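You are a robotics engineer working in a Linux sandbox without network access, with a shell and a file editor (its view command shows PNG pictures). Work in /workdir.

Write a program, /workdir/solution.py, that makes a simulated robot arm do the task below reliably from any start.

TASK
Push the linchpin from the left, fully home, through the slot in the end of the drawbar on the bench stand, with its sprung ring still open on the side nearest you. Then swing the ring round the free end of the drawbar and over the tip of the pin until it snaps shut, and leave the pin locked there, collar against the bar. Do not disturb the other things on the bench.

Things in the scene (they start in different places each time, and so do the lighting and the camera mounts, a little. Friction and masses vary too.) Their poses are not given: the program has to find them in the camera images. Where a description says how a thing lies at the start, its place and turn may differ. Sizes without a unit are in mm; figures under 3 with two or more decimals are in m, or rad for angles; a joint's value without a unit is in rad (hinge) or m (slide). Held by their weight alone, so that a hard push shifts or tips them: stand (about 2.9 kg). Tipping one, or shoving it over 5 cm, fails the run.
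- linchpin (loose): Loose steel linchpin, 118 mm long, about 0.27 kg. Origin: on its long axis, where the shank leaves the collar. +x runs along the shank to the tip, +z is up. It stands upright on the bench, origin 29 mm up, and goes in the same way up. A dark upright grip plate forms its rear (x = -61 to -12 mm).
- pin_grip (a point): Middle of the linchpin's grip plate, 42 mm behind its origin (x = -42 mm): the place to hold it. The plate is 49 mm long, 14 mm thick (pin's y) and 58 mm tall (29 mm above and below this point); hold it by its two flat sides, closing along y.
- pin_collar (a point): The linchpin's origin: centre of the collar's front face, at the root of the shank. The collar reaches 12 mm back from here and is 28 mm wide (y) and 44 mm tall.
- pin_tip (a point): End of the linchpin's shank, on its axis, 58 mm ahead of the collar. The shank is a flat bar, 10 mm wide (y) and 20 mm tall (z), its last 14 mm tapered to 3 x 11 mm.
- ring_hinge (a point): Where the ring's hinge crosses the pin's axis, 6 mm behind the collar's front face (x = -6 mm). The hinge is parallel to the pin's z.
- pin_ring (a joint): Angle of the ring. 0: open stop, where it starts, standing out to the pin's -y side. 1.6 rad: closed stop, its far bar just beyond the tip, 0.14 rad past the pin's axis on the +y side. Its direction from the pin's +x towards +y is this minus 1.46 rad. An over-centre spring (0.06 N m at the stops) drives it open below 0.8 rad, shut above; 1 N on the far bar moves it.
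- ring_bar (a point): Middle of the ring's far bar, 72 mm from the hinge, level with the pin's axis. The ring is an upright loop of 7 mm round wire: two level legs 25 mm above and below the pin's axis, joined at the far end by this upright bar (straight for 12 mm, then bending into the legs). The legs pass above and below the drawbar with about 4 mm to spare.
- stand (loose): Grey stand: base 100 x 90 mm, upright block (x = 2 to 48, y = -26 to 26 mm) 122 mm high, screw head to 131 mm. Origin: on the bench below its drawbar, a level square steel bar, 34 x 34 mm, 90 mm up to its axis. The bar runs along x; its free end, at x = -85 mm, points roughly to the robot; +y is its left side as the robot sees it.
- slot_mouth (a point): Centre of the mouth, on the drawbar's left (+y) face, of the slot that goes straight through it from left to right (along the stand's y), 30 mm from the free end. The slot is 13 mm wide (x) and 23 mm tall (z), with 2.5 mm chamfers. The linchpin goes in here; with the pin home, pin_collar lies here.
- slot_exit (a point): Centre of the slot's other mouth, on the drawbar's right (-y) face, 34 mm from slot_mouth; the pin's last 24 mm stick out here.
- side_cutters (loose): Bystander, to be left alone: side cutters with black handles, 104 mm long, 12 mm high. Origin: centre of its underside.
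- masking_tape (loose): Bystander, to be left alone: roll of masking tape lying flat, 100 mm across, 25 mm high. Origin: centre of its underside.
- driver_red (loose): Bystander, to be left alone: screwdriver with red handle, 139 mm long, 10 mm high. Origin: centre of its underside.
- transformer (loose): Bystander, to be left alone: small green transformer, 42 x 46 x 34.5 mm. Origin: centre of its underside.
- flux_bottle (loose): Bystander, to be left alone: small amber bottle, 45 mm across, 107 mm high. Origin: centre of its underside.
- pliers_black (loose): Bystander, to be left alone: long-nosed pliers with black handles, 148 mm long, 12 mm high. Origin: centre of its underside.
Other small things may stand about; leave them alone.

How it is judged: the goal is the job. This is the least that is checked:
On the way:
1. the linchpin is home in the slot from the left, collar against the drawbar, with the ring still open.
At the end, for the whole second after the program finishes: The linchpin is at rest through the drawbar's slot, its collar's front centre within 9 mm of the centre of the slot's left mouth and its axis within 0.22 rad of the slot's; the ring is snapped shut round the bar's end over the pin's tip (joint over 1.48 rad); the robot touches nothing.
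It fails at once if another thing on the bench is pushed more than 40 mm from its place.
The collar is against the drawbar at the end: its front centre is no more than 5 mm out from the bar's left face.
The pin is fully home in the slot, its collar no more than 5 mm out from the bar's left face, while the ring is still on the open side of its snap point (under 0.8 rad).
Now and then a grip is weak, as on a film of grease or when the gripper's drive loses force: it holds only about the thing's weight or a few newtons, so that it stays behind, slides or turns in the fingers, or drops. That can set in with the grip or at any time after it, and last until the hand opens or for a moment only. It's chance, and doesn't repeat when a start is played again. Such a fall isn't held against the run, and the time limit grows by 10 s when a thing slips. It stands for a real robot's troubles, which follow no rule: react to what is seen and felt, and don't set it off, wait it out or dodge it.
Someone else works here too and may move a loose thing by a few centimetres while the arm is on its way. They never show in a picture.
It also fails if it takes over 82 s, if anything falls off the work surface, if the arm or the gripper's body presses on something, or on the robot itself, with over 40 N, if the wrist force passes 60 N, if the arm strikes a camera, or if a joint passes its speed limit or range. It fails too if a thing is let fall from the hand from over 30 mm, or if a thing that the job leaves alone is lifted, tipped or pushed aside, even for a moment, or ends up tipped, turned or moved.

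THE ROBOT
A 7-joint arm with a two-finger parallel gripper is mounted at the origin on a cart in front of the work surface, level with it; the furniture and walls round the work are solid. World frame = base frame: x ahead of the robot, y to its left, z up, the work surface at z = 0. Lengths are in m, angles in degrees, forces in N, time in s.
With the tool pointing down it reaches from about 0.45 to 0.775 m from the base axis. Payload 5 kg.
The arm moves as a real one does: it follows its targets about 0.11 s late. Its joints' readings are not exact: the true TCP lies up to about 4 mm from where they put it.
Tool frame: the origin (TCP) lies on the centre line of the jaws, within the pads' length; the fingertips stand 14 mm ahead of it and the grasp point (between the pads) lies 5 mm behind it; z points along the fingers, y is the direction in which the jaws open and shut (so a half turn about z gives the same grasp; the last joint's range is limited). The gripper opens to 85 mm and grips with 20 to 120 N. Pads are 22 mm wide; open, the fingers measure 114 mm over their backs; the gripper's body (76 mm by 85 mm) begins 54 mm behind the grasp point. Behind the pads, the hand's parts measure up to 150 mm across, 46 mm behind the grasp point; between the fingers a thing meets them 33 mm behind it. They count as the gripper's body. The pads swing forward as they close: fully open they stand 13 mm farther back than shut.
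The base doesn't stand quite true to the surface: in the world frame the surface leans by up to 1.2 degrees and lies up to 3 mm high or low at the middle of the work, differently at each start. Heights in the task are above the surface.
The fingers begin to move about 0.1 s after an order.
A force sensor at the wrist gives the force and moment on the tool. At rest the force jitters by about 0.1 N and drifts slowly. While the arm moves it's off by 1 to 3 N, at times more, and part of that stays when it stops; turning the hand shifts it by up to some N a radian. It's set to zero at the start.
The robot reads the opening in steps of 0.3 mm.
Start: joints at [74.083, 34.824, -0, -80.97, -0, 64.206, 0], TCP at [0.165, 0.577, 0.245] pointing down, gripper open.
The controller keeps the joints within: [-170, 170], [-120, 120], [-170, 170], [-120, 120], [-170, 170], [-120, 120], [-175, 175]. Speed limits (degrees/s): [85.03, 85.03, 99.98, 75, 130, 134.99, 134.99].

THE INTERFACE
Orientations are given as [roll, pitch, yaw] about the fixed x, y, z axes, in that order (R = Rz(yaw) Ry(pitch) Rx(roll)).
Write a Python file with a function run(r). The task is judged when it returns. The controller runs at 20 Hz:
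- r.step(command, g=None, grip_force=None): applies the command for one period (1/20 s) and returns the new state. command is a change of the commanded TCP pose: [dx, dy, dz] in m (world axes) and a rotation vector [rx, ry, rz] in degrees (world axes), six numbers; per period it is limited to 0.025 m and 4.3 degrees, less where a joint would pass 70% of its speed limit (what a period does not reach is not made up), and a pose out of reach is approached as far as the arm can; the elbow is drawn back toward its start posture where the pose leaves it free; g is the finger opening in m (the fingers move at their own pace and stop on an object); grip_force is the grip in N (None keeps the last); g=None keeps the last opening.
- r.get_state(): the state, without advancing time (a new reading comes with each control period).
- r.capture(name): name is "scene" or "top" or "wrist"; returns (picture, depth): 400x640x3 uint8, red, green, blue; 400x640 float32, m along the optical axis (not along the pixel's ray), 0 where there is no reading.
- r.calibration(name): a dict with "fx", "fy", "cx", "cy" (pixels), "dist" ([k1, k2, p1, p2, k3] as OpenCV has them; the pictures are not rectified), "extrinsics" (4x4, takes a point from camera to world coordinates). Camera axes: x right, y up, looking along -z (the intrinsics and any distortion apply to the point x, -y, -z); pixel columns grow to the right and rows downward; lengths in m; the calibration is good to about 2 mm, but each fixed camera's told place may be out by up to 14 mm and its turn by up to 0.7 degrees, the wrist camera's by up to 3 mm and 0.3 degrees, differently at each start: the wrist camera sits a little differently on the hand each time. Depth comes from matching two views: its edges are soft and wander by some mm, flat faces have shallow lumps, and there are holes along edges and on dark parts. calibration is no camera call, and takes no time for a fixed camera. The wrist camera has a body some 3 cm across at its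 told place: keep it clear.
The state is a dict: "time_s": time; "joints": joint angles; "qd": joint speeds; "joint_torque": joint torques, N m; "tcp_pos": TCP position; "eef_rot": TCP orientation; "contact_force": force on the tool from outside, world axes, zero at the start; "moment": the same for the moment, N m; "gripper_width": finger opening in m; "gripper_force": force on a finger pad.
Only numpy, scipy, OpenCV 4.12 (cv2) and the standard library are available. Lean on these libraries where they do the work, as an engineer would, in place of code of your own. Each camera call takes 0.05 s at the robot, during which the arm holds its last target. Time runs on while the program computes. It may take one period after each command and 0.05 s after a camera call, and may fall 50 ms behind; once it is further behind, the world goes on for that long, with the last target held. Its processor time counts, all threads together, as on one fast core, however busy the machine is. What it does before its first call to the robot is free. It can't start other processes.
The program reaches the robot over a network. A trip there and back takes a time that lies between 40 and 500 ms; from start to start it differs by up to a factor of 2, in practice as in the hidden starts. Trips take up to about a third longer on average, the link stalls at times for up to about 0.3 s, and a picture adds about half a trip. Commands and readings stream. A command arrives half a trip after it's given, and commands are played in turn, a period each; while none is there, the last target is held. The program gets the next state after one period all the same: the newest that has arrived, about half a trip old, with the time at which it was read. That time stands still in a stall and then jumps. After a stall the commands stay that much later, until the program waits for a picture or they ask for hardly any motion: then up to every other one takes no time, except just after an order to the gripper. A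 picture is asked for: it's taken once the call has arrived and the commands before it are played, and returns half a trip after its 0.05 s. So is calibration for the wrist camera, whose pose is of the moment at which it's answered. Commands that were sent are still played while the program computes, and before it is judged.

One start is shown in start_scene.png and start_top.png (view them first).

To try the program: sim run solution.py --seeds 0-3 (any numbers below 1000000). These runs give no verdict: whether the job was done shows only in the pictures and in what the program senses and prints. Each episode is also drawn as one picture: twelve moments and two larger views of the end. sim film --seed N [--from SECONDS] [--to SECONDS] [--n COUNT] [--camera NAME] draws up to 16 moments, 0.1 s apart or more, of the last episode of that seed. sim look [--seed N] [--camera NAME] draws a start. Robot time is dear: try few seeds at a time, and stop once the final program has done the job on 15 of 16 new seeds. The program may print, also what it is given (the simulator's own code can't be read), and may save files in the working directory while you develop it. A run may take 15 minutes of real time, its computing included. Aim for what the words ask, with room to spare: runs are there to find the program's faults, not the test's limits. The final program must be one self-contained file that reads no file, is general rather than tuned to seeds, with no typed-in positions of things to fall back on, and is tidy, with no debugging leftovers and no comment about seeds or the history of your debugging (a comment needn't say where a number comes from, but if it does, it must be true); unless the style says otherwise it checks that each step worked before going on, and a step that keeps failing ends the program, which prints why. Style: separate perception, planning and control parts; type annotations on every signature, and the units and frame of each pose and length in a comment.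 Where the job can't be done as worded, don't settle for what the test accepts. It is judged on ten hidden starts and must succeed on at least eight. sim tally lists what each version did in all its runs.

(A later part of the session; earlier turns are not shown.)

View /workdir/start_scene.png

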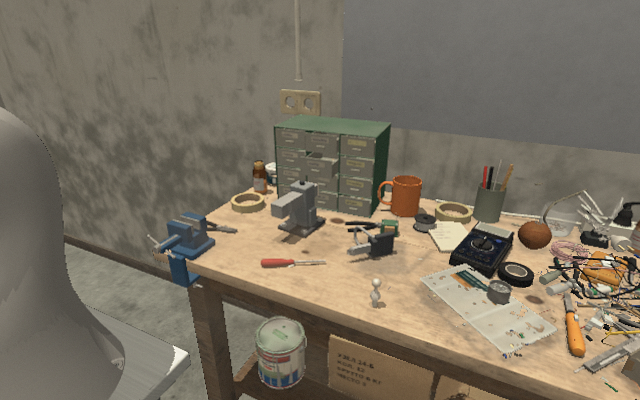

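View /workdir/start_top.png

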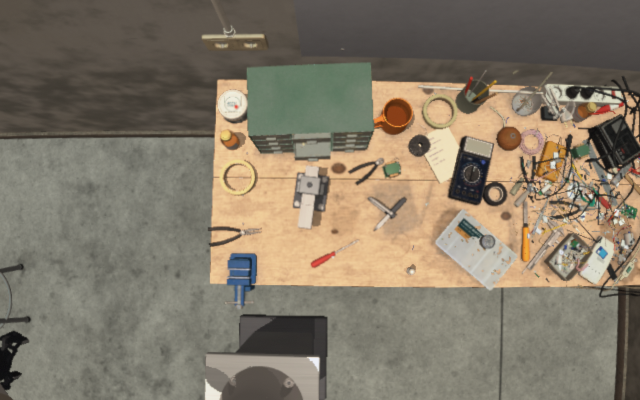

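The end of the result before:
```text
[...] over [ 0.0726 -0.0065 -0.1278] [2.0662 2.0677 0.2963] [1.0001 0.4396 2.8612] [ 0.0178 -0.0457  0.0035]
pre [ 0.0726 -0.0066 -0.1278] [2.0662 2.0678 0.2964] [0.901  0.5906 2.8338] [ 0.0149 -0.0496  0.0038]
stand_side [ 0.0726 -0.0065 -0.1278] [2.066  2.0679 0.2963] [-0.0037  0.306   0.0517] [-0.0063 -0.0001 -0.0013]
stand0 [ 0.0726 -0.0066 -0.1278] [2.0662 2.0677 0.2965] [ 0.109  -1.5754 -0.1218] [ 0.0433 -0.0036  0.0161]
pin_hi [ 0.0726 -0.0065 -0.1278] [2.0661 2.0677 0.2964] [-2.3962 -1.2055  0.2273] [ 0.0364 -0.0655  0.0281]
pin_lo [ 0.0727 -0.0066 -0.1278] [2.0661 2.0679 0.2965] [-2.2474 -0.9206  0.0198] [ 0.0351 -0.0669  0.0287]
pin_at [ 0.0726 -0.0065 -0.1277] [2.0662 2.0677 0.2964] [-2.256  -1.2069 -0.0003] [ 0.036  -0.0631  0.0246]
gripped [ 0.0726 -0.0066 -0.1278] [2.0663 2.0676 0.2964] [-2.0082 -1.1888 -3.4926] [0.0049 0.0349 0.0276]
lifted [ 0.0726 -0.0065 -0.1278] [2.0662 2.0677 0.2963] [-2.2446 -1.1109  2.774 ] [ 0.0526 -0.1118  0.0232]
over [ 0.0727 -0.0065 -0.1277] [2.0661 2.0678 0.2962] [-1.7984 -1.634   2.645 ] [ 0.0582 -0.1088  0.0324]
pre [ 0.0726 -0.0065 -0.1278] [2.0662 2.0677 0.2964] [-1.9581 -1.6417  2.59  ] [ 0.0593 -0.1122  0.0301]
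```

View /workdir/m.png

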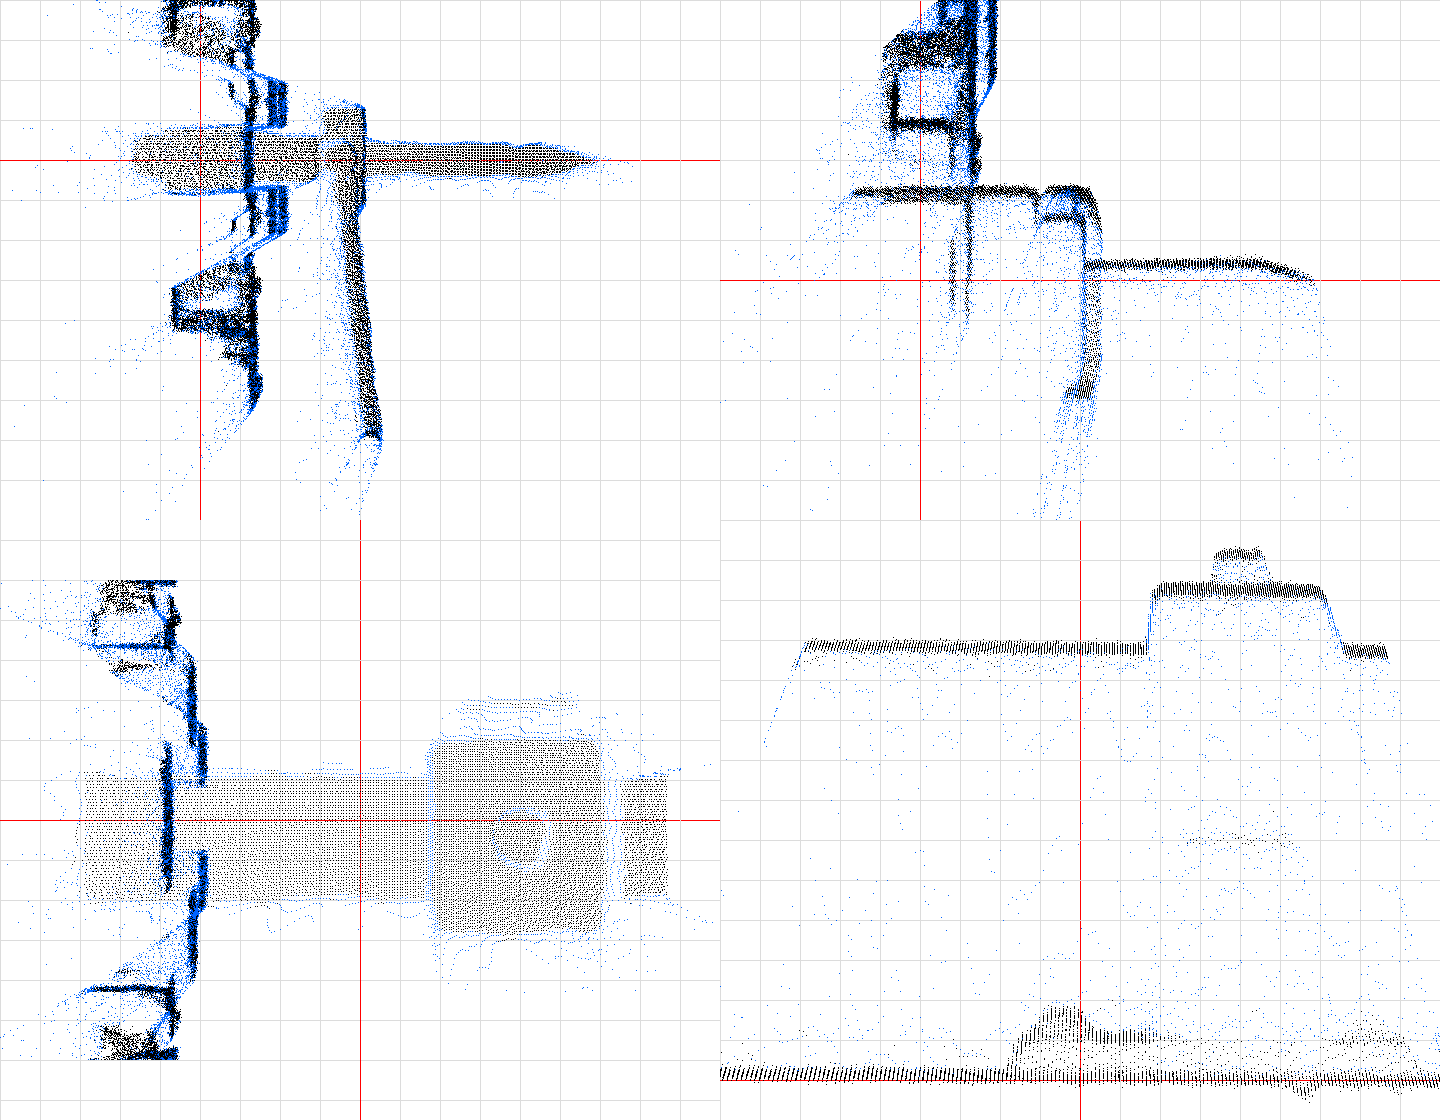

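```bash
cd /workdir; cp p_perc.py solution.py; cat >> solution.py <<'E'


# =============================================================================
# Perception
# =============================================================================

CELL = 0.003                     # m, side of a height map's cell
TEMPLATE_CELLS = 32              # cells from a template's middle to its border
ARM_RANGE = ((0.25, -0.62), (0.80, 0.30))    # world x, y corners (m) of the area searched


@dataclass
class View:
    """One depth picture."""
    points: Array                # (n, 3), world, m
    smooth: Array                # (n,), False on the smeared edges of things
    depth: Array                 # (rows, columns), m along the optical axis, 0 if unknown
    camera: Pose                 # camera in the world
    matrix: Array                # intrinsics, pixels
    distortion: Array


@dataclass
class Pin:
    """A sighting of the linchpin."""
    pose: Pose                   # pin in the world
    ring: float                  # rad, ring joint
    support: float               # share of the pin's skeleton that the picture bears out


class Lens:
    """Turns one camera's depth pictures into views."""

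    def __init__(self, calibration: dict[str, Any], shape: tuple[int, ...]) -> None:
        c = calibration
        self.matrix = np.array([[c["fx"], 0, c["cx"]], [0, c["fy"], c["cy"]], [0, 0, 1]])
        self.distortion = np.asarray(c["dist"], float)
        pixels = np.dstack(np.meshgrid(np.arange(shape[1]), np.arange(shape[0]))).astype(np.float32)
        flat = cv2.undistortPoints(pixels.reshape(-1, 1, 2), self.matrix, self.distortion).reshape(*shape, 2)
        self.rays = np.dstack([flat[..., 0], -flat[..., 1], -np.ones(shape)])    # camera frame, per m of depth

    def view(self, depth: Array, camera: Pose) -> View:
        valid = depth > 0
        kernel = np.ones((3, 3), np.uint8)
        jump = cv2.dilate(depth, kernel) - cv2.erode(np.where(valid, depth, depth.max()), kernel)
        points = apply(camera, self.rays[valid] * depth[valid][:, None])
        return View(points, (jump < 0.05 * depth)[valid], depth, camera, self.matrix, self.distortion)


def fit_bench(view: View) -> Pose:
    """Bench frame in the world: z normal to the surface, origin on it under the base axis."""
    p = view.points[::7]
    p = p[(np.abs(p[:, 2]) < 0.04) & np.all((p[:, :2] > ARM_RANGE[0]) & (p[:, :2] < ARM_RANGE[1]), axis=1)]
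    if len(p) < 200:
        raise StepFailed("the bench is not in view")
    rows = np.c_[p[:, :2], np.ones(len(p))]
    plane = np.array([0, 0, np.median(p[:, 2])])
    for band in (0.012, 0.008, 0.005, 0.003, 0.002):    # m
        near = np.abs(rows @ plane - p[:, 2]) < band
        plane = np.linalg.lstsq(rows[near], p[near, 2], rcond=None)[0]
    return pose((0, 0, plane[2]), (plane[1], -plane[0], 0))


def height_map(points: Array, low: Vector, high: Vector) -> Array:
    """Greatest z (m) in each cell between two x, y corners (m); -1 where there is no point."""
    shape = np.rint(np.subtract(high, low) / CELL).astype(int) + 1
    cells = np.rint((points[:, :2] - low) / CELL).astype(int)
    inside = np.all((cells >= 0) & (cells < shape), axis=1)
    heights = np.full(shape, -1, np.float32)
    np.maximum.at(heights, tuple(cells[inside].T), np.maximum(points[inside, 2], 0).astype(np.float32))
    return heights


def solid_points(distance: Callable[[Array], Array], low: Vector, high: Vector) -> Array:
    """Grid points (m, the shape's frame) that lie in a shape, between two corners (m)."""
    grid = np.stack(np.meshgrid(*(np.arange(a, b, 0.002) for a, b in zip(low, high))), -1).reshape(-1, 3)
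    return grid[distance(grid) < 0]


class Outline:
    """Height templates of a thing that rests on the bench, one for each turn about the vertical."""

    def __init__(self, solid: Array, rest: Pose, yaws: Iterable[float]) -> None:
        """solid: points in the thing's frame (m); rest: the thing in the bench frame at yaw 0; yaws: rad."""
        half = TEMPLATE_CELLS * CELL
        self.templates = []
        for yaw in yaws:
            turned = pose(rotvec=(0, 0, yaw)) @ rest
            heights = np.maximum(height_map(apply(turned, solid), (-half, -half), (half, half)), 0)
            mask = cv2.dilate((heights > 0).astype(np.float32), np.ones((7, 7), np.uint8))
            self.templates.append((turned, cv2.GaussianBlur(heights, (0, 0), 0.8) * mask, mask))

    def find(self, view: View, bench: Pose, low: Vector, high: Vector) -> tuple[Pose, float]:
        """Best world pose between two x, y corners (m), and its misfit (0: exact, 1: bare bench)."""
        half = TEMPLATE_CELLS * CELL
        points = apply(inv(bench), view.points)
        heights = height_map(points[points[:, 2] < 0.15], np.subtract(low, half), np.add(high, half))
        heights = np.maximum(np.where(heights < 0, cv2.medianBlur(heights, 3), heights), 0)
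        best = (np.eye(4), np.inf)
        for turned, template, mask in self.templates:
            misfit = 1 + (cv2.matchTemplate(heights ** 2, mask, cv2.TM_CCORR)
                          - 2 * cv2.matchTemplate(heights, template, cv2.TM_CCORR)) / np.sum(template ** 2)
            cell = np.unravel_index(misfit.argmin(), misfit.shape)
            if misfit[cell] < best[1]:
                best = (bench @ shifted(turned, (*(low + CELL * np.array(cell)), 0)), float(misfit[cell]))
        return best


def fit_shape(points: Array, distance: Callable[[Array], Array], guess: Pose,
              free: Sequence[int], gates: Sequence[float]) -> Pose:
    """Refine a shape's world pose on world points (m).

    free: which of x, y, z and the turns about them (the shape's own axes) may change.
    gates: for each round, how far (m) from the shape a point may be and still count.
    """
    def nudge(values: Array) -> Pose:
        twist = np.zeros(6)
        twist[list(free)] = values
        return pose(twist[:3], 20 * twist[3:])

    def residuals(values: Array, local: Array) -> Array:
        step = nudge(values)
        return distance((local - step[:3, 3]) @ step[:3, :3])

    for gate in gates:
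        near = apply(inv(guess), points)
        near = near[distance(near) < gate]
        if len(near) < 50:
            break
        near = near[np.random.default_rng(0).permutation(len(near))[:3000 if gate == gates[-1] else 600]]
        guess = guess @ nudge(least_squares(residuals, np.zeros(len(free)), args=(near,), loss="soft_l1",
                                            f_scale=gate / 3, x_scale=0.01, max_nfev=12, gtol=None, ftol=1e-4).x)
    return guess


def support(view: View, skeleton: Array) -> float:
    """Share of the unhidden world points (m), each just inside a thing, that the picture shows there."""
    local = apply(inv(view.camera), skeleton) * [1, -1, -1]
    pixels = cv2.projectPoints(local, np.zeros(3), np.zeros(3), view.matrix, view.distortion)[0][:, 0]
    framed = np.all((pixels >= 0) & (pixels < np.array(view.depth.shape[::-1]) - 1), axis=1)
    columns, rows = np.rint(pixels[framed]).astype(int).T
    seen = view.depth[rows, columns]
    beyond = (seen - local[framed, 2])[seen > 0]    # m
    unhidden = beyond > -0.014
    return float(np.sum(unhidden & (beyond < 0.005)) / max(np.sum(unhidden), 0.4 * len(skeleton)))


def pin_skeleton(ring: float, eye: Array) -> Array:
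    """Points (pin frame, m) just inside the pin's edge that faces the eye (pin frame, m); ring in rad."""
    up = 1 if eye[2] > 0 else -1
    plate = np.linspace((PLATE[0] + 0.006, 0, 0.025 * up), (PLATE[1] - 0.003, 0, 0.025 * up), 12)
    collar = np.linspace((HINGE_X, 0.006, 0.018 * up), (HINGE_X, 0.011, 0.018 * up), 4)
    shank = np.linspace((0.004, 0, 0.006 * up), (PIN_TIP_X - 0.006, 0, 0.004 * up), 16)
    leg = np.linspace((0.015, 0, RING_HALF_HEIGHT * up), (0.058, 0, RING_HALF_HEIGHT * up), 16)
    return np.vstack([plate, collar, shank, apply(ring_in_pin(ring), leg)])


def points_near(view: View, centre: Array, radius: float) -> Array:
    """The view's smooth points (world, m) in a cube of that half side (m) round a world point (m)."""
    return view.points[view.smooth & np.all(np.abs(view.points - centre) < radius, axis=1)]


def fit_ring(local: Array) -> float:
    """Ring joint angle (rad) that best fits points in the pin frame (m)."""
    radius = np.hypot(local[:, 0] - HINGE_X, local[:, 1])
    legs = local[(radius > 0.02) & (radius < 0.08) & (np.abs(np.abs(local[:, 2]) - 0.025) < 0.008)]
    legs = legs[::len(legs) // 500 + 1]
    angles = np.arange(-0.1, RING_STOP + 0.1, 0.01)
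    return float(max(angles, key=lambda ring: np.exp(-(ring_distance(legs, ring) / 0.0015) ** 2).sum()))


def fit_pin(view: View, points: Array, guess: Pose, ring: float, free: Sequence[int]) -> Pin:
    """Refine a guess of the pin's world pose and ring angle (rad) on world points (m) of the view."""
    guess = fit_shape(points, lambda p: pin_distance(p, ring), guess, free, (0.012, 0.006))
    ring = fit_ring(apply(inv(guess), points))
    guess = fit_shape(points, lambda p: pin_distance(p, ring), guess, free, (0.003,))
    skeleton = pin_skeleton(ring, apply(inv(guess), view.camera[:3, 3]))
    return Pin(guess, ring, support(view, apply(guess, skeleton)))


def without_hand(view: View, tool: Pose, opening: float) -> View:
    """The view less the points on the gripper, which is at a world pose and open by `opening` (m)."""
    x, y, z = apply(inv(tool), view.points).T
    fingers = (np.abs(x) < 0.018) & (z < 0.018) & (np.abs(np.abs(y) - opening / 2 - 0.010) < 0.013)
    linkage = (np.abs(x) < 0.026) & (z < -0.033) | (np.abs(x) < 0.018) & (z < -0.012) & (np.abs(y) > opening / 2)
    keep = ~(fingers | linkage | (z < -0.055) & (x < 0.045))
    return View(view.points[keep], view.smooth[keep], view.depth, view.camera, view.matrix, view.distortion)


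class Perception:
    """Finds the stand and the pin in views."""

    GOOD_SUPPORT = 0.85

    def __init__(self) -> None:
        stand = solid_points(stand_distance, (BAR_END_X, -0.03, 0.1), (0.07, 0.03, 0.125))
        self.stand_outline = Outline(stand, np.eye(4), np.radians(np.arange(-48, 49, 6)))
        pin = solid_points(lambda p: pin_distance(p, 0), (-0.062, -0.08, -0.03), (0.06, 0.016, 0.03))
        self.pin_outline = Outline(pin, pose((0, 0, PIN_AXIS_HEIGHT)), np.radians(np.arange(0, 360, 8)))

    def rough_stand(self, view: View) -> Pose:
        """The stand's world pose, to some mm plus the camera's error, from the overhead view."""
        stand, misfit = self.stand_outline.find(view, fit_bench(view), *ARM_RANGE)
        if misfit > 0.6:
            raise StepFailed("the stand is not to be seen on the bench")
        return stand

    def rough_pin(self, view: View) -> Pose:
        """The pin's world pose, to some mm plus the camera's error, from the overhead view."""
        pin, misfit = self.pin_outline.find(view, fit_bench(view), *ARM_RANGE)
        if misfit > 0.7:
            raise StepFailed("the linchpin is not to be seen on the bench")
        return pin

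    def stand(self, view: View, guess: Pose) -> Pose | None:
        """The stand's world pose from a wrist view, if it is within some cm of the guess."""
        rough, _ = self.stand_outline.find(view, fit_bench(view), guess[:2, 3] - 0.06, guess[:2, 3] + 0.06)
        stand = self.refit_stand(view, rough)
        rails = [np.linspace((BAR_END_X + 0.003, y, BAR_TOP_Z - 0.002), (-0.005, y, BAR_TOP_Z - 0.002), 20)
                 for y in (-0.013, 0.013)]
        return stand if support(view, apply(stand, np.vstack(rails))) > self.GOOD_SUPPORT else None

    @staticmethod
    def refit_stand(view: View, stand: Pose) -> Pose:
        """Refine the stand's world pose, keeping it square to the bench."""
        points = points_near(view, apply(stand, (-0.02, 0, BAR_TOP_Z)), 0.09)
        x, y, z = apply(inv(stand), points).T
        points = points[(z > BAR_TOP_Z - 0.006) & (z < BLOCK_TOP_Z + 0.005) & (x < 0.06) & (np.abs(y) < 0.04)]
        return fit_shape(points, stand_distance, stand, (0, 1, 2, 5), (0.010, 0.005, 0.0025))

    @staticmethod
    def stand_is_at(view: View, stand: Pose) -> bool:
        """Whether a wrist view from the slot's side shows the bar's left edge and end at that world pose."""
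        x, y, z = apply(inv(stand), points_near(view, apply(stand, (SLOT_X, 0, BAR_TOP_Z)), 0.09)).T
        top = (np.abs(z - BAR_TOP_Z) < 0.003) & (y < BAR_HALF + 0.04) & (x < -0.01)
        return bool(np.sum(top) > 100 and abs(np.percentile(x[top], 1) - BAR_END_X) < 0.004
                    and abs(np.percentile(y[top], 98) - BAR_HALF) < 0.003)

    def pin_on_bench(self, view: View, guess: Pose) -> Pin | None:
        """The pin in a wrist view, if it rests on the bench within some cm of the guess (world)."""
        bench = fit_bench(view)
        rough, _ = self.pin_outline.find(view, bench, guess[:2, 3] - 0.07, guess[:2, 3] + 0.07)
        points = points_near(view, rough[:3, 3], 0.09)
        pin = fit_pin(view, points[apply(inv(bench), points)[:, 2] > 0.016], rough, 0, (0, 1, 2, 5))
        return pin if pin.support > self.GOOD_SUPPORT else None

    def pin_in_hand(self, view: View, tool: Pose, pin_in_tool: Pose) -> Pin | None:
        """The pin between the pads, where it may have slid or turned since it was at pin_in_tool."""
        points = points_near(view, tool[:3, 3], 0.12)
        for turn in (0, -0.3, 0.3, -0.6, -0.9, -1.2, -1.5):    # rad about the tool's y
            for slide in (0, 0.015, 0.03):                     # m along the tool's z
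                guess = tool @ pose((0, 0, slide), (0, turn, 0)) @ pin_in_tool
                pin = fit_pin(view, points, guess, 0, (0, 1, 2, 4, 5))
                if pin.support > self.GOOD_SUPPORT:
                    return pin
        return None

    def pin_in_slot(self, view: View, stand: Pose, guess: Pose) -> Pin | None:
        """The pin where it sticks in the bar, near the guess; all poses in the world."""
        points = points_near(view, guess[:3, 3], 0.09)
        local = apply(inv(stand), points)
        points = points[(stand_distance(local) > 0.003) & (local[:, 2] > 0.05)]
        pin = fit_pin(view, points, guess, fit_ring(apply(inv(guess), points)), range(6))
        return pin if pin.support > self.GOOD_SUPPORT else None


# =============================================================================
# Planning
# =============================================================================

# The tool in the pin frame: on the grip plate, towards the pin's centre of mass, camera over the shank.
GRASP_IN_PIN = pose((-0.033, 0, 0.003), (np.pi, 0, 0))
POINT_DOWN = pose(rotvec=(np.pi, 0, 0))
TRAVEL_Z = 0.185                 # m, world height of the TCP at which the held pin clears the stand
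APPROACH_GAP = PIN_TIP_X + 0.006    # m from the collar to the bar before the tip goes in
HOME_GAP = 0.003                 # m, the most that the collar may stand off the bar
PUSH_RADIUS = 0.068              # m from the hinge to the middle of the fingertips on the ring
PUSH_BACK = 0.011 + RING_WIRE    # m from the ring's plane to the TCP when they touch

SHOULDER = np.array([0, 0, 0.36])    # world, m
WRIST_TO_TCP = 0.286             # m
LEAST_FOLD = 0.425               # m from shoulder to wrist with the elbow a little short of its stop
WRIST_RANGE = np.radians(168)    # rad, turn of the tool either way from the arm's heading


def at_height(tool: Pose, z: float) -> Pose:
    """The world pose moved to a height (m)."""
    return shifted(tool, (0, 0, z - tool[2, 3]))


def turned(tool: Pose, rotvec: Vector) -> Pose:
    """The world pose turned in place by a rotation vector (rad, world axes)."""
    return pose(tool[:3, 3], rotvec) @ shifted(tool, -tool[:3, 3])


def to_polar(tool: Pose) -> Array:
    """World tool pose as [heading, radius, height, wrist turn, lean x, lean y] (rad and m).

    The wrist turn is about the tool's axis and the lean is a rotation vector, both from the heading.
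    """
    x, y, z = tool[:3, 3]
    heading = np.arctan2(y, x)
    local = Rotation.from_matrix((pose(rotvec=(0, 0, -heading)) @ tool @ POINT_DOWN)[:3, :3])
    _, _, qz, qw = local.as_quat(canonical=True)
    turn = 2 * np.arctan2(qz, qw)
    lean = (local * Rotation.from_rotvec((0, 0, -turn))).as_rotvec()
    return np.array([heading, np.hypot(x, y), z, turn, lean[0], lean[1]])


def from_polar(polar: Array) -> Pose:
    """Inverse of to_polar."""
    heading, radius, z, turn, lean_x, lean_y = polar
    return (pose(rotvec=(0, 0, heading)) @ pose((radius, 0, z), (lean_x, lean_y, 0))
            @ pose(rotvec=(0, 0, turn)) @ POINT_DOWN)


def within_wrist_range(tool: Pose) -> Pose:
    """The nearest world tool pose that the last joint can turn to."""
    polar = to_polar(tool)
    polar[3] = np.clip(polar[3], -WRIST_RANGE, WRIST_RANGE)
    return from_polar(polar)


def reachable(tool: Pose) -> Pose:
    """The world tool pose, with the hand leant away from the base as far as the elbow needs."""
    tool = within_wrist_range(tool)
    heading = to_polar(tool)[0]
    for lean in np.radians(np.arange(25)):
        leant = turned(tool, lean * np.array([-np.sin(heading), np.cos(heading), 0]))
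        if np.linalg.norm(apply(leant, (0, 0, -WRIST_TO_TCP)) - SHOULDER) > LEAST_FOLD:
            break
    return leant


def trajectory(waypoints: Sequence[Pose], speed: float, period: float) -> list[Pose]:
    """World tool poses, one each period (s), through the waypoints, at up to `speed` (m/s)."""
    polar = np.array([to_polar(w) for w in waypoints])
    change = np.diff(polar, axis=0)
    durations = np.max([
        np.linalg.norm(np.diff([w[:3, 3] for w in waypoints], axis=0), axis=1) / speed,
        np.hypot(change[:, 1], change[:, 2]) / 0.18,
        np.abs(change[:, 0]) / np.radians(42),
        np.abs(change[:, 3]) / np.radians(75),
        np.abs(change[:, 0] + change[:, 3]) / np.radians(72),
        np.hypot(change[:, 4], change[:, 5]) / np.radians(25),
    ], axis=0)
    times = np.r_[0, np.cumsum(durations + 1e-6)]
    ticks = np.arange(period, times[-1] + period, period)
    ramp = np.hanning(9)[1:-1]    # rounds the start, the corners and the stop
    columns = [np.convolve(np.pad(np.interp(ticks, times, c), len(ramp) - 1, constant_values=(c[0], c[-1])),
                           ramp / ramp.sum(), "valid") for c in polar.T]
    return [from_polar(row) for row in np.transpose(columns)]


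def pin_lookout(pin: Pose, z: float) -> Pose:
    """World tool pose at a height (m) over the place of the grasp, for a pin at a world pose."""
    return reachable(at_height(pin @ GRASP_IN_PIN, z))


def stand_lookout(stand: Pose) -> Pose:
    """World tool pose from which the camera sees the bar and its block beside the held pin."""
    return reachable(stand @ shifted(HOME_IN_STAND, (-0.055, 0.008, 0.065)) @ GRASP_IN_PIN)


def slot_lookout(stand: Pose) -> Pose:
    """World pose of the empty tool from which the camera sees the pin in the bar."""
    return reachable(stand @ shifted(HOME_IN_STAND, (-0.015, -0.005, 0.065)) @ GRASP_IN_PIN)


def pin_before_slot(stand: Pose, gap: float) -> Pose:
    """World pose of the pin on the slot's axis with its collar a gap (m) from the bar."""
    return stand @ HOME_IN_STAND @ pose((-gap, 0, 0))


def collar_gap(stand: Pose, pin: Pose) -> float:
    """How far (m) the collar stands off the bar's left face; poses in the world."""
    return float(apply(inv(stand), pin[:3, 3])[1] - BAR_HALF)


def ring_sweep(stand: Pose, pin: Pin, last: float) -> list[Pose]:
    """World poses of the shut fingers from behind the ring round the bar's end to a ring angle (rad)."""
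    home = pin_before_slot(stand, collar_gap(stand, pin.pose))
    tool_in_ring = pose((PUSH_RADIUS, -PUSH_BACK, 0.017), (0, 0, np.pi / 2)) @ POINT_DOWN
    return [reachable(home @ ring_in_pin(ring) @ tool_in_ring) for ring in np.linspace(pin.ring - 0.2, last, 14)]


def slip_between(before: Pose, after: Pose) -> float:
    """How far (m) the pin's ends have moved between two of its poses in the same frame."""
    ends = [(PLATE[0], 0, 0), (PIN_TIP_X, 0, 0)]
    return float(np.linalg.norm(apply(before, ends) - apply(after, ends), axis=1).max())


# =============================================================================
# Control
# =============================================================================

PERIOD = 0.05                    # s
GRIP_FORCE = 100.0               # N
GRASP_OPENING = 0.055            # m
RELEASE_OPENING = 0.040          # m
FAST, SLOW = 0.45, 0.07          # m/s


class Blocked(StepFailed):
    """The hand met something."""


class Arm:
    """Moves the tool and the fingers, and takes pictures."""

    def __init__(self, robot: Any) -> None:
        self.robot = robot
        self.state = robot.get_state()
        self.target = self.tool    # commanded tool pose, world
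        self.lenses: dict[str, Lens] = {}

    @property
    def tool(self) -> Pose:
        """Measured tool pose, world."""
        rotation = Rotation.from_euler("xyz", self.state["eef_rot"], degrees=True)
        return pose(self.state["tcp_pos"], rotation.as_rotvec())

    @property
    def force(self) -> Array:
        """Force on the tool, N, world axes."""
        return np.asarray(self.state["contact_force"])

    @property
    def opening(self) -> float:
        """Finger opening, m."""
        return float(self.state["gripper_width"])

    def command(self, target: Pose) -> None:
        """Ask for a nearby world tool pose for one period."""
        turn = np.degrees(rotvec_of(target @ inv(self.target)))
        self.state = self.robot.step([*(target[:3, 3] - self.target[:3, 3]), *turn])
        self.target = target

    def rest_force(self) -> Array:
        """Hold still for a moment and return the mean force (N, world axes)."""
        readings = []
        for _ in range(4):
            self.command(self.target)
            readings.append(self.force)
        return np.mean(readings, axis=0)

    def settle(self) -> bool:
        """Wait for the tool to reach the target; if it stops elsewhere, make that the target."""
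        for _ in range(26):
            error = inv(self.target) @ self.tool
            if np.linalg.norm(error[:3, 3]) < 0.0005 and np.linalg.norm(rotvec_of(error)) < 0.003:
                return True
            self.command(self.target)
        self.target = self.tool
        return False

    def move(self, *waypoints: Pose, speed: float = FAST, max_force: float = 15.0) -> None:
        """Pass world tool poses at up to `speed` (m/s); back off if the force changes by max_force (N)."""
        bias = self.force
        for _ in range(3):
            path = trajectory([self.target, *waypoints], speed, PERIOD)
            for index, target in enumerate(path):
                self.command(target)
                if np.linalg.norm(self.force - bias) > max_force:
                    for earlier in path[:index][:-13:-1]:
                        self.command(earlier)
                    self.settle()
                    raise Blocked("the hand met something on its way")
            if self.settle():
                return
            if np.linalg.norm(self.force - bias) > max_force:
                raise Blocked("the hand met something at the end of its move")
            waypoints = waypoints[-1:]
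        raise StepFailed("the arm cannot reach the pose it needs")

    def rise(self, z: float) -> None:
        """Go straight up to a world height (m), if below it."""
        if self.target[2, 3] < z - 0.002:
            self.move(at_height(self.target, z))

    def order_fingers(self, opening: float, force: float = GRIP_FORCE) -> None:
        """Start the fingers towards an opening (m) with a grip force (N)."""
        self.state = self.robot.step([0.0] * 6, opening, force)

    def set_fingers(self, opening: float, force: float = GRIP_FORCE) -> None:
        """Move the fingers to an opening (m), or until they grip something with the force (N)."""
        closing = opening < self.opening
        self.order_fingers(opening, force)
        gripping = 0
        for _ in range(36):
            self.command(self.target)
            gripping = gripping + 1 if closing and self.state["gripper_force"] > 1 else 0
            if abs(self.opening - opening) < 0.002 or gripping > 4:
                return

    def push(self, direction: Array, free: float, most: float) -> bool:
        """Advance along a world unit vector, yielding sideways, until something bears against it.

        It goes briskly for `free` (m), then creeps up to `most` (m). Returns whether it met a stop.
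        """
        bias, start = self.rest_force(), self.target[:3, 3]
        travel = 0.0
        while travel < most:
            force = self.force - bias
            if -force @ direction > (6.0 if travel < free else 3.0) or np.linalg.norm(force) > 15:
                self.command(shifted(self.target, direction * (direction @ (self.tool - self.target)[:3, 3])))
                self.settle()
                return True
            side = force - direction * (force @ direction)
            side = side - np.clip(side, -1.2, 1.2)    # N; less than this is the sensor's drift
            speed = np.clip(3 * (free - travel), 0.004, 0.008 if side.any() else 0.025)    # m/s
            give = np.clip(0.001 * side, -0.004, 0.004)                                    # m/s
            self.command(shifted(self.target, (direction * speed + give) * PERIOD))
            travel = direction @ (self.target[:3, 3] - start)
        self.settle()
        return False

    def look(self, camera: str = "wrist") -> View:
        """A view from the named camera, with the gripper's own points left out."""
        _, depth = self.robot.capture(camera)
        calibration = self.robot.calibration(camera)
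        self.state = self.robot.get_state()
        if camera not in self.lenses:
            self.lenses[camera] = Lens(calibration, depth.shape)
        view = self.lenses[camera].view(depth, np.asarray(calibration["extrinsics"]))
        return without_hand(view, self.tool, self.opening)


# =============================================================================
# The job
# =============================================================================

TRIES = 4


class Job:
    """The steps of the task, each checked before the next."""

    def __init__(self, robot: Any) -> None:
        self.see = Perception()
        self.arm = Arm(robot)
        overhead = self.arm.look("top")
        self.stand = self.see.rough_stand(overhead)    # world, latest estimate
        self.pin = self.see.rough_pin(overhead)        # world, where it last rested
        self.pin_in_tool = inv(GRASP_IN_PIN)           # latest estimate while it is held

    def say(self, text: str) -> None:
        print(f"{self.arm.state['time_s']:5.1f} s  {text}")

    def holding(self) -> bool:
        return abs(self.arm.opening - 2 * PLATE[2]) < 0.003

    def sight_held_pin(self, view: View) -> float:
        """Update the pin's pose in the hand; returns how far (m) it has slipped."""
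        pin = self.see.pin_in_hand(view, self.arm.tool, self.pin_in_tool) if self.holding() else None
        if pin is None:
            raise StepFailed("the pin has slipped out of its place in the hand")
        before, self.pin_in_tool = self.pin_in_tool, inv(self.arm.tool) @ pin.pose
        return slip_between(before, self.pin_in_tool)

    def pick_up(self) -> None:
        arm = self.arm
        arm.order_fingers(GRASP_OPENING)
        arm.move(pin_lookout(self.pin, TRAVEL_Z))
        for z in (0.10, None):
            pin = self.see.pin_on_bench(arm.look(), self.pin)
            if pin is None:
                raise StepFailed("the pin is not where it was seen")
            self.pin = pin.pose
            if z:
                arm.move(pin_lookout(self.pin, z))
        grasp = within_wrist_range(self.pin @ GRASP_IN_PIN)
        arm.move(at_height(grasp, 0.09), grasp, speed=SLOW, max_force=8)
        arm.set_fingers(0)
        if not self.holding():
            raise StepFailed("the fingers did not close on the grip plate")
        self.pin_in_tool = inv(GRASP_IN_PIN)
        arm.move(shifted(grasp, (0, 0, 0.015)), speed=SLOW, max_force=25)
        if self.sight_held_pin(arm.look()) > 0.007:
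            raise StepFailed("the pin slipped as it was lifted")
        self.say("pin in hand")

    def line_up(self) -> None:
        arm = self.arm
        lookout = stand_lookout(self.stand)
        arm.move(at_height(arm.target, lookout[2, 3]), lookout, speed=0.25)
        view = arm.look()
        self.sight_held_pin(view)
        stand = self.see.stand(view, self.stand)
        if stand is None:
            raise StepFailed("the stand is not where it was seen")
        self.stand = stand
        ready = pin_before_slot(stand, APPROACH_GAP) @ inv(self.pin_in_tool)
        back = pin_before_slot(stand, APPROACH_GAP + 0.012) @ inv(self.pin_in_tool)
        arm.move(at_height(back, arm.target[2, 3]), back, ready, speed=0.15, max_force=8)
        for _ in range(TRIES):
            view = arm.look()
            slip = self.sight_held_pin(view)
            if not self.see.stand_is_at(view, stand):
                raise StepFailed("the stand has moved")
            arm.move(pin_before_slot(stand, APPROACH_GAP) @ inv(self.pin_in_tool), speed=SLOW, max_force=8)
            if slip < 0.002:
                return
        raise StepFailed("the pin keeps slipping in the hand")

    def insert(self) -> None:
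        arm = self.arm
        arm.push(-self.stand[:3, 1], APPROACH_GAP - 0.002, APPROACH_GAP + 0.006)
        view = arm.look()
        self.stand = self.see.refit_stand(view, self.stand)
        pin = self.see.pin_in_slot(view, self.stand, arm.tool @ self.pin_in_tool)
        if pin is None or collar_gap(self.stand, pin.pose) > HOME_GAP:
            raise StepFailed("the pin did not go home")
        self.pin = pin.pose
        self.say(f"pin in the slot, collar {1000 * collar_gap(self.stand, pin.pose):.1f} mm off the bar")
        arm.set_fingers(RELEASE_OPENING)

    def inspect(self) -> Pin:
        arm = self.arm
        lookout = slot_lookout(self.stand)
        arm.move(at_height(arm.target, lookout[2, 3]), lookout, speed=0.15)
        view = arm.look()
        self.stand = self.see.refit_stand(view, self.stand)
        pin = self.see.pin_in_slot(view, self.stand, self.pin)
        if pin is None:
            raise StepFailed("the pin is not to be seen in the slot")
        self.pin = pin.pose
        self.say(f"collar {1000 * collar_gap(self.stand, pin.pose):.1f} mm off the bar, ring at {pin.ring:.2f} rad")
        return pin

    def shut_ring(self, pin: Pin) -> None:
        arm = self.arm
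        sweep = ring_sweep(self.stand, pin, 1.2)
        arm.order_fingers(0, 20)
        arm.move(at_height(sweep[0], arm.target[2, 3]))
        arm.set_fingers(0, 20)
        arm.move(sweep[0], speed=SLOW, max_force=6)
        arm.move(*sweep[1:], speed=0.05, max_force=10)

    def run(self) -> None:
        self.pick_up()
        self.line_up()
        self.insert()
        self.shut_ring(self.inspect())
        self.inspect()


def run(r: Any) -> None:
    try:
        Job(r).run()
    except StepFailed as failure:
        print(f"Stopped: {failure}.")
E
cat > wrap.py <<'E'

# ---- development wrapper
import pickle, time, traceback
np.set_printoptions(precision=2,suppress=True,linewidth=160)
class Rec:
    def __init__(s,r): s.r=r; s.tr=[]; s.log=[]
    def step(s,*a,**k):
        st=s.r.step(*a,**k); s.tr.append(st); return st
    def get_state(s): return s.r.get_state()
    def capture(s,n): s.last=s.r.capture(n); return s.last
    def calibration(s,n):
        c=s.r.calibration(n); s.log.append((n,*s.last,c,s.r.get_state())); return c
CALLS=[]
def spy(name):
    f=getattr(Perception,name); static=isinstance(Perception.__dict__[name],staticmethod)
    def g(self,*a):
        t=time.process_time(); o=f(*a) if static else f(self,*a)
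        CALLS.append((name,len(REC.log)-1,[vars(x) if isinstance(x,Pin) else x for x in a[1:]],vars(o) if isinstance(o,Pin) else o,time.process_time()-t)); return o
    setattr(Perception,name,g)
for n in [k for k in Perception.__dict__ if k[0]!='_' and k.islower()]: spy(n)
_run=run
def run(r):
    global REC
    REC=Rec(r)
    try: _run(REC)
    except Exception: print(traceback.format_exc())
    finally:
        tag='%04d'%(abs(REC.log[0][3]['extrinsics'][0,3])*1e8%1e4)
        print('log',tag); pickle.dump((REC.log,REC.tr,CALLS),open(f'd/r{tag}.pkl','wb'))
E
cat solution.py wrap.py > dev.py; sim run dev.py --seeds 1-2
```

```text
seed 1: ran (5.33 s, 0.28 s of it while the program computed)
  peaks (forces smoothed over 0.04 s; joint_speed as a share of its limit): {'wrist_N': 4.22, 'joint_speed': 0.48}
  printed:
    Stopped: the pin is not where it was seen.
    log 6287
seed 2: ran (26.15 s, 0.82 s of it while the program computed)
  peaks (forces smoothed over 0.04 s; joint_speed as a share of its limit): {'wrist_N': 5.96, 'joint_speed': 0.52}; upsets: ['linchpin was moved 19 mm at 2.9 s']
  printed:
      9.6 s  pin in hand
     22.4 s  pin in the slot, collar -0.7 mm off the bar
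    Stopped: the pin is not to be seen in the slot.
    log 0079
seed 1 drawn, picture: /workdir/pics/film_5_1.png
seed 2 drawn, picture: /workdir/pics/film_5_2.png
2 run
```

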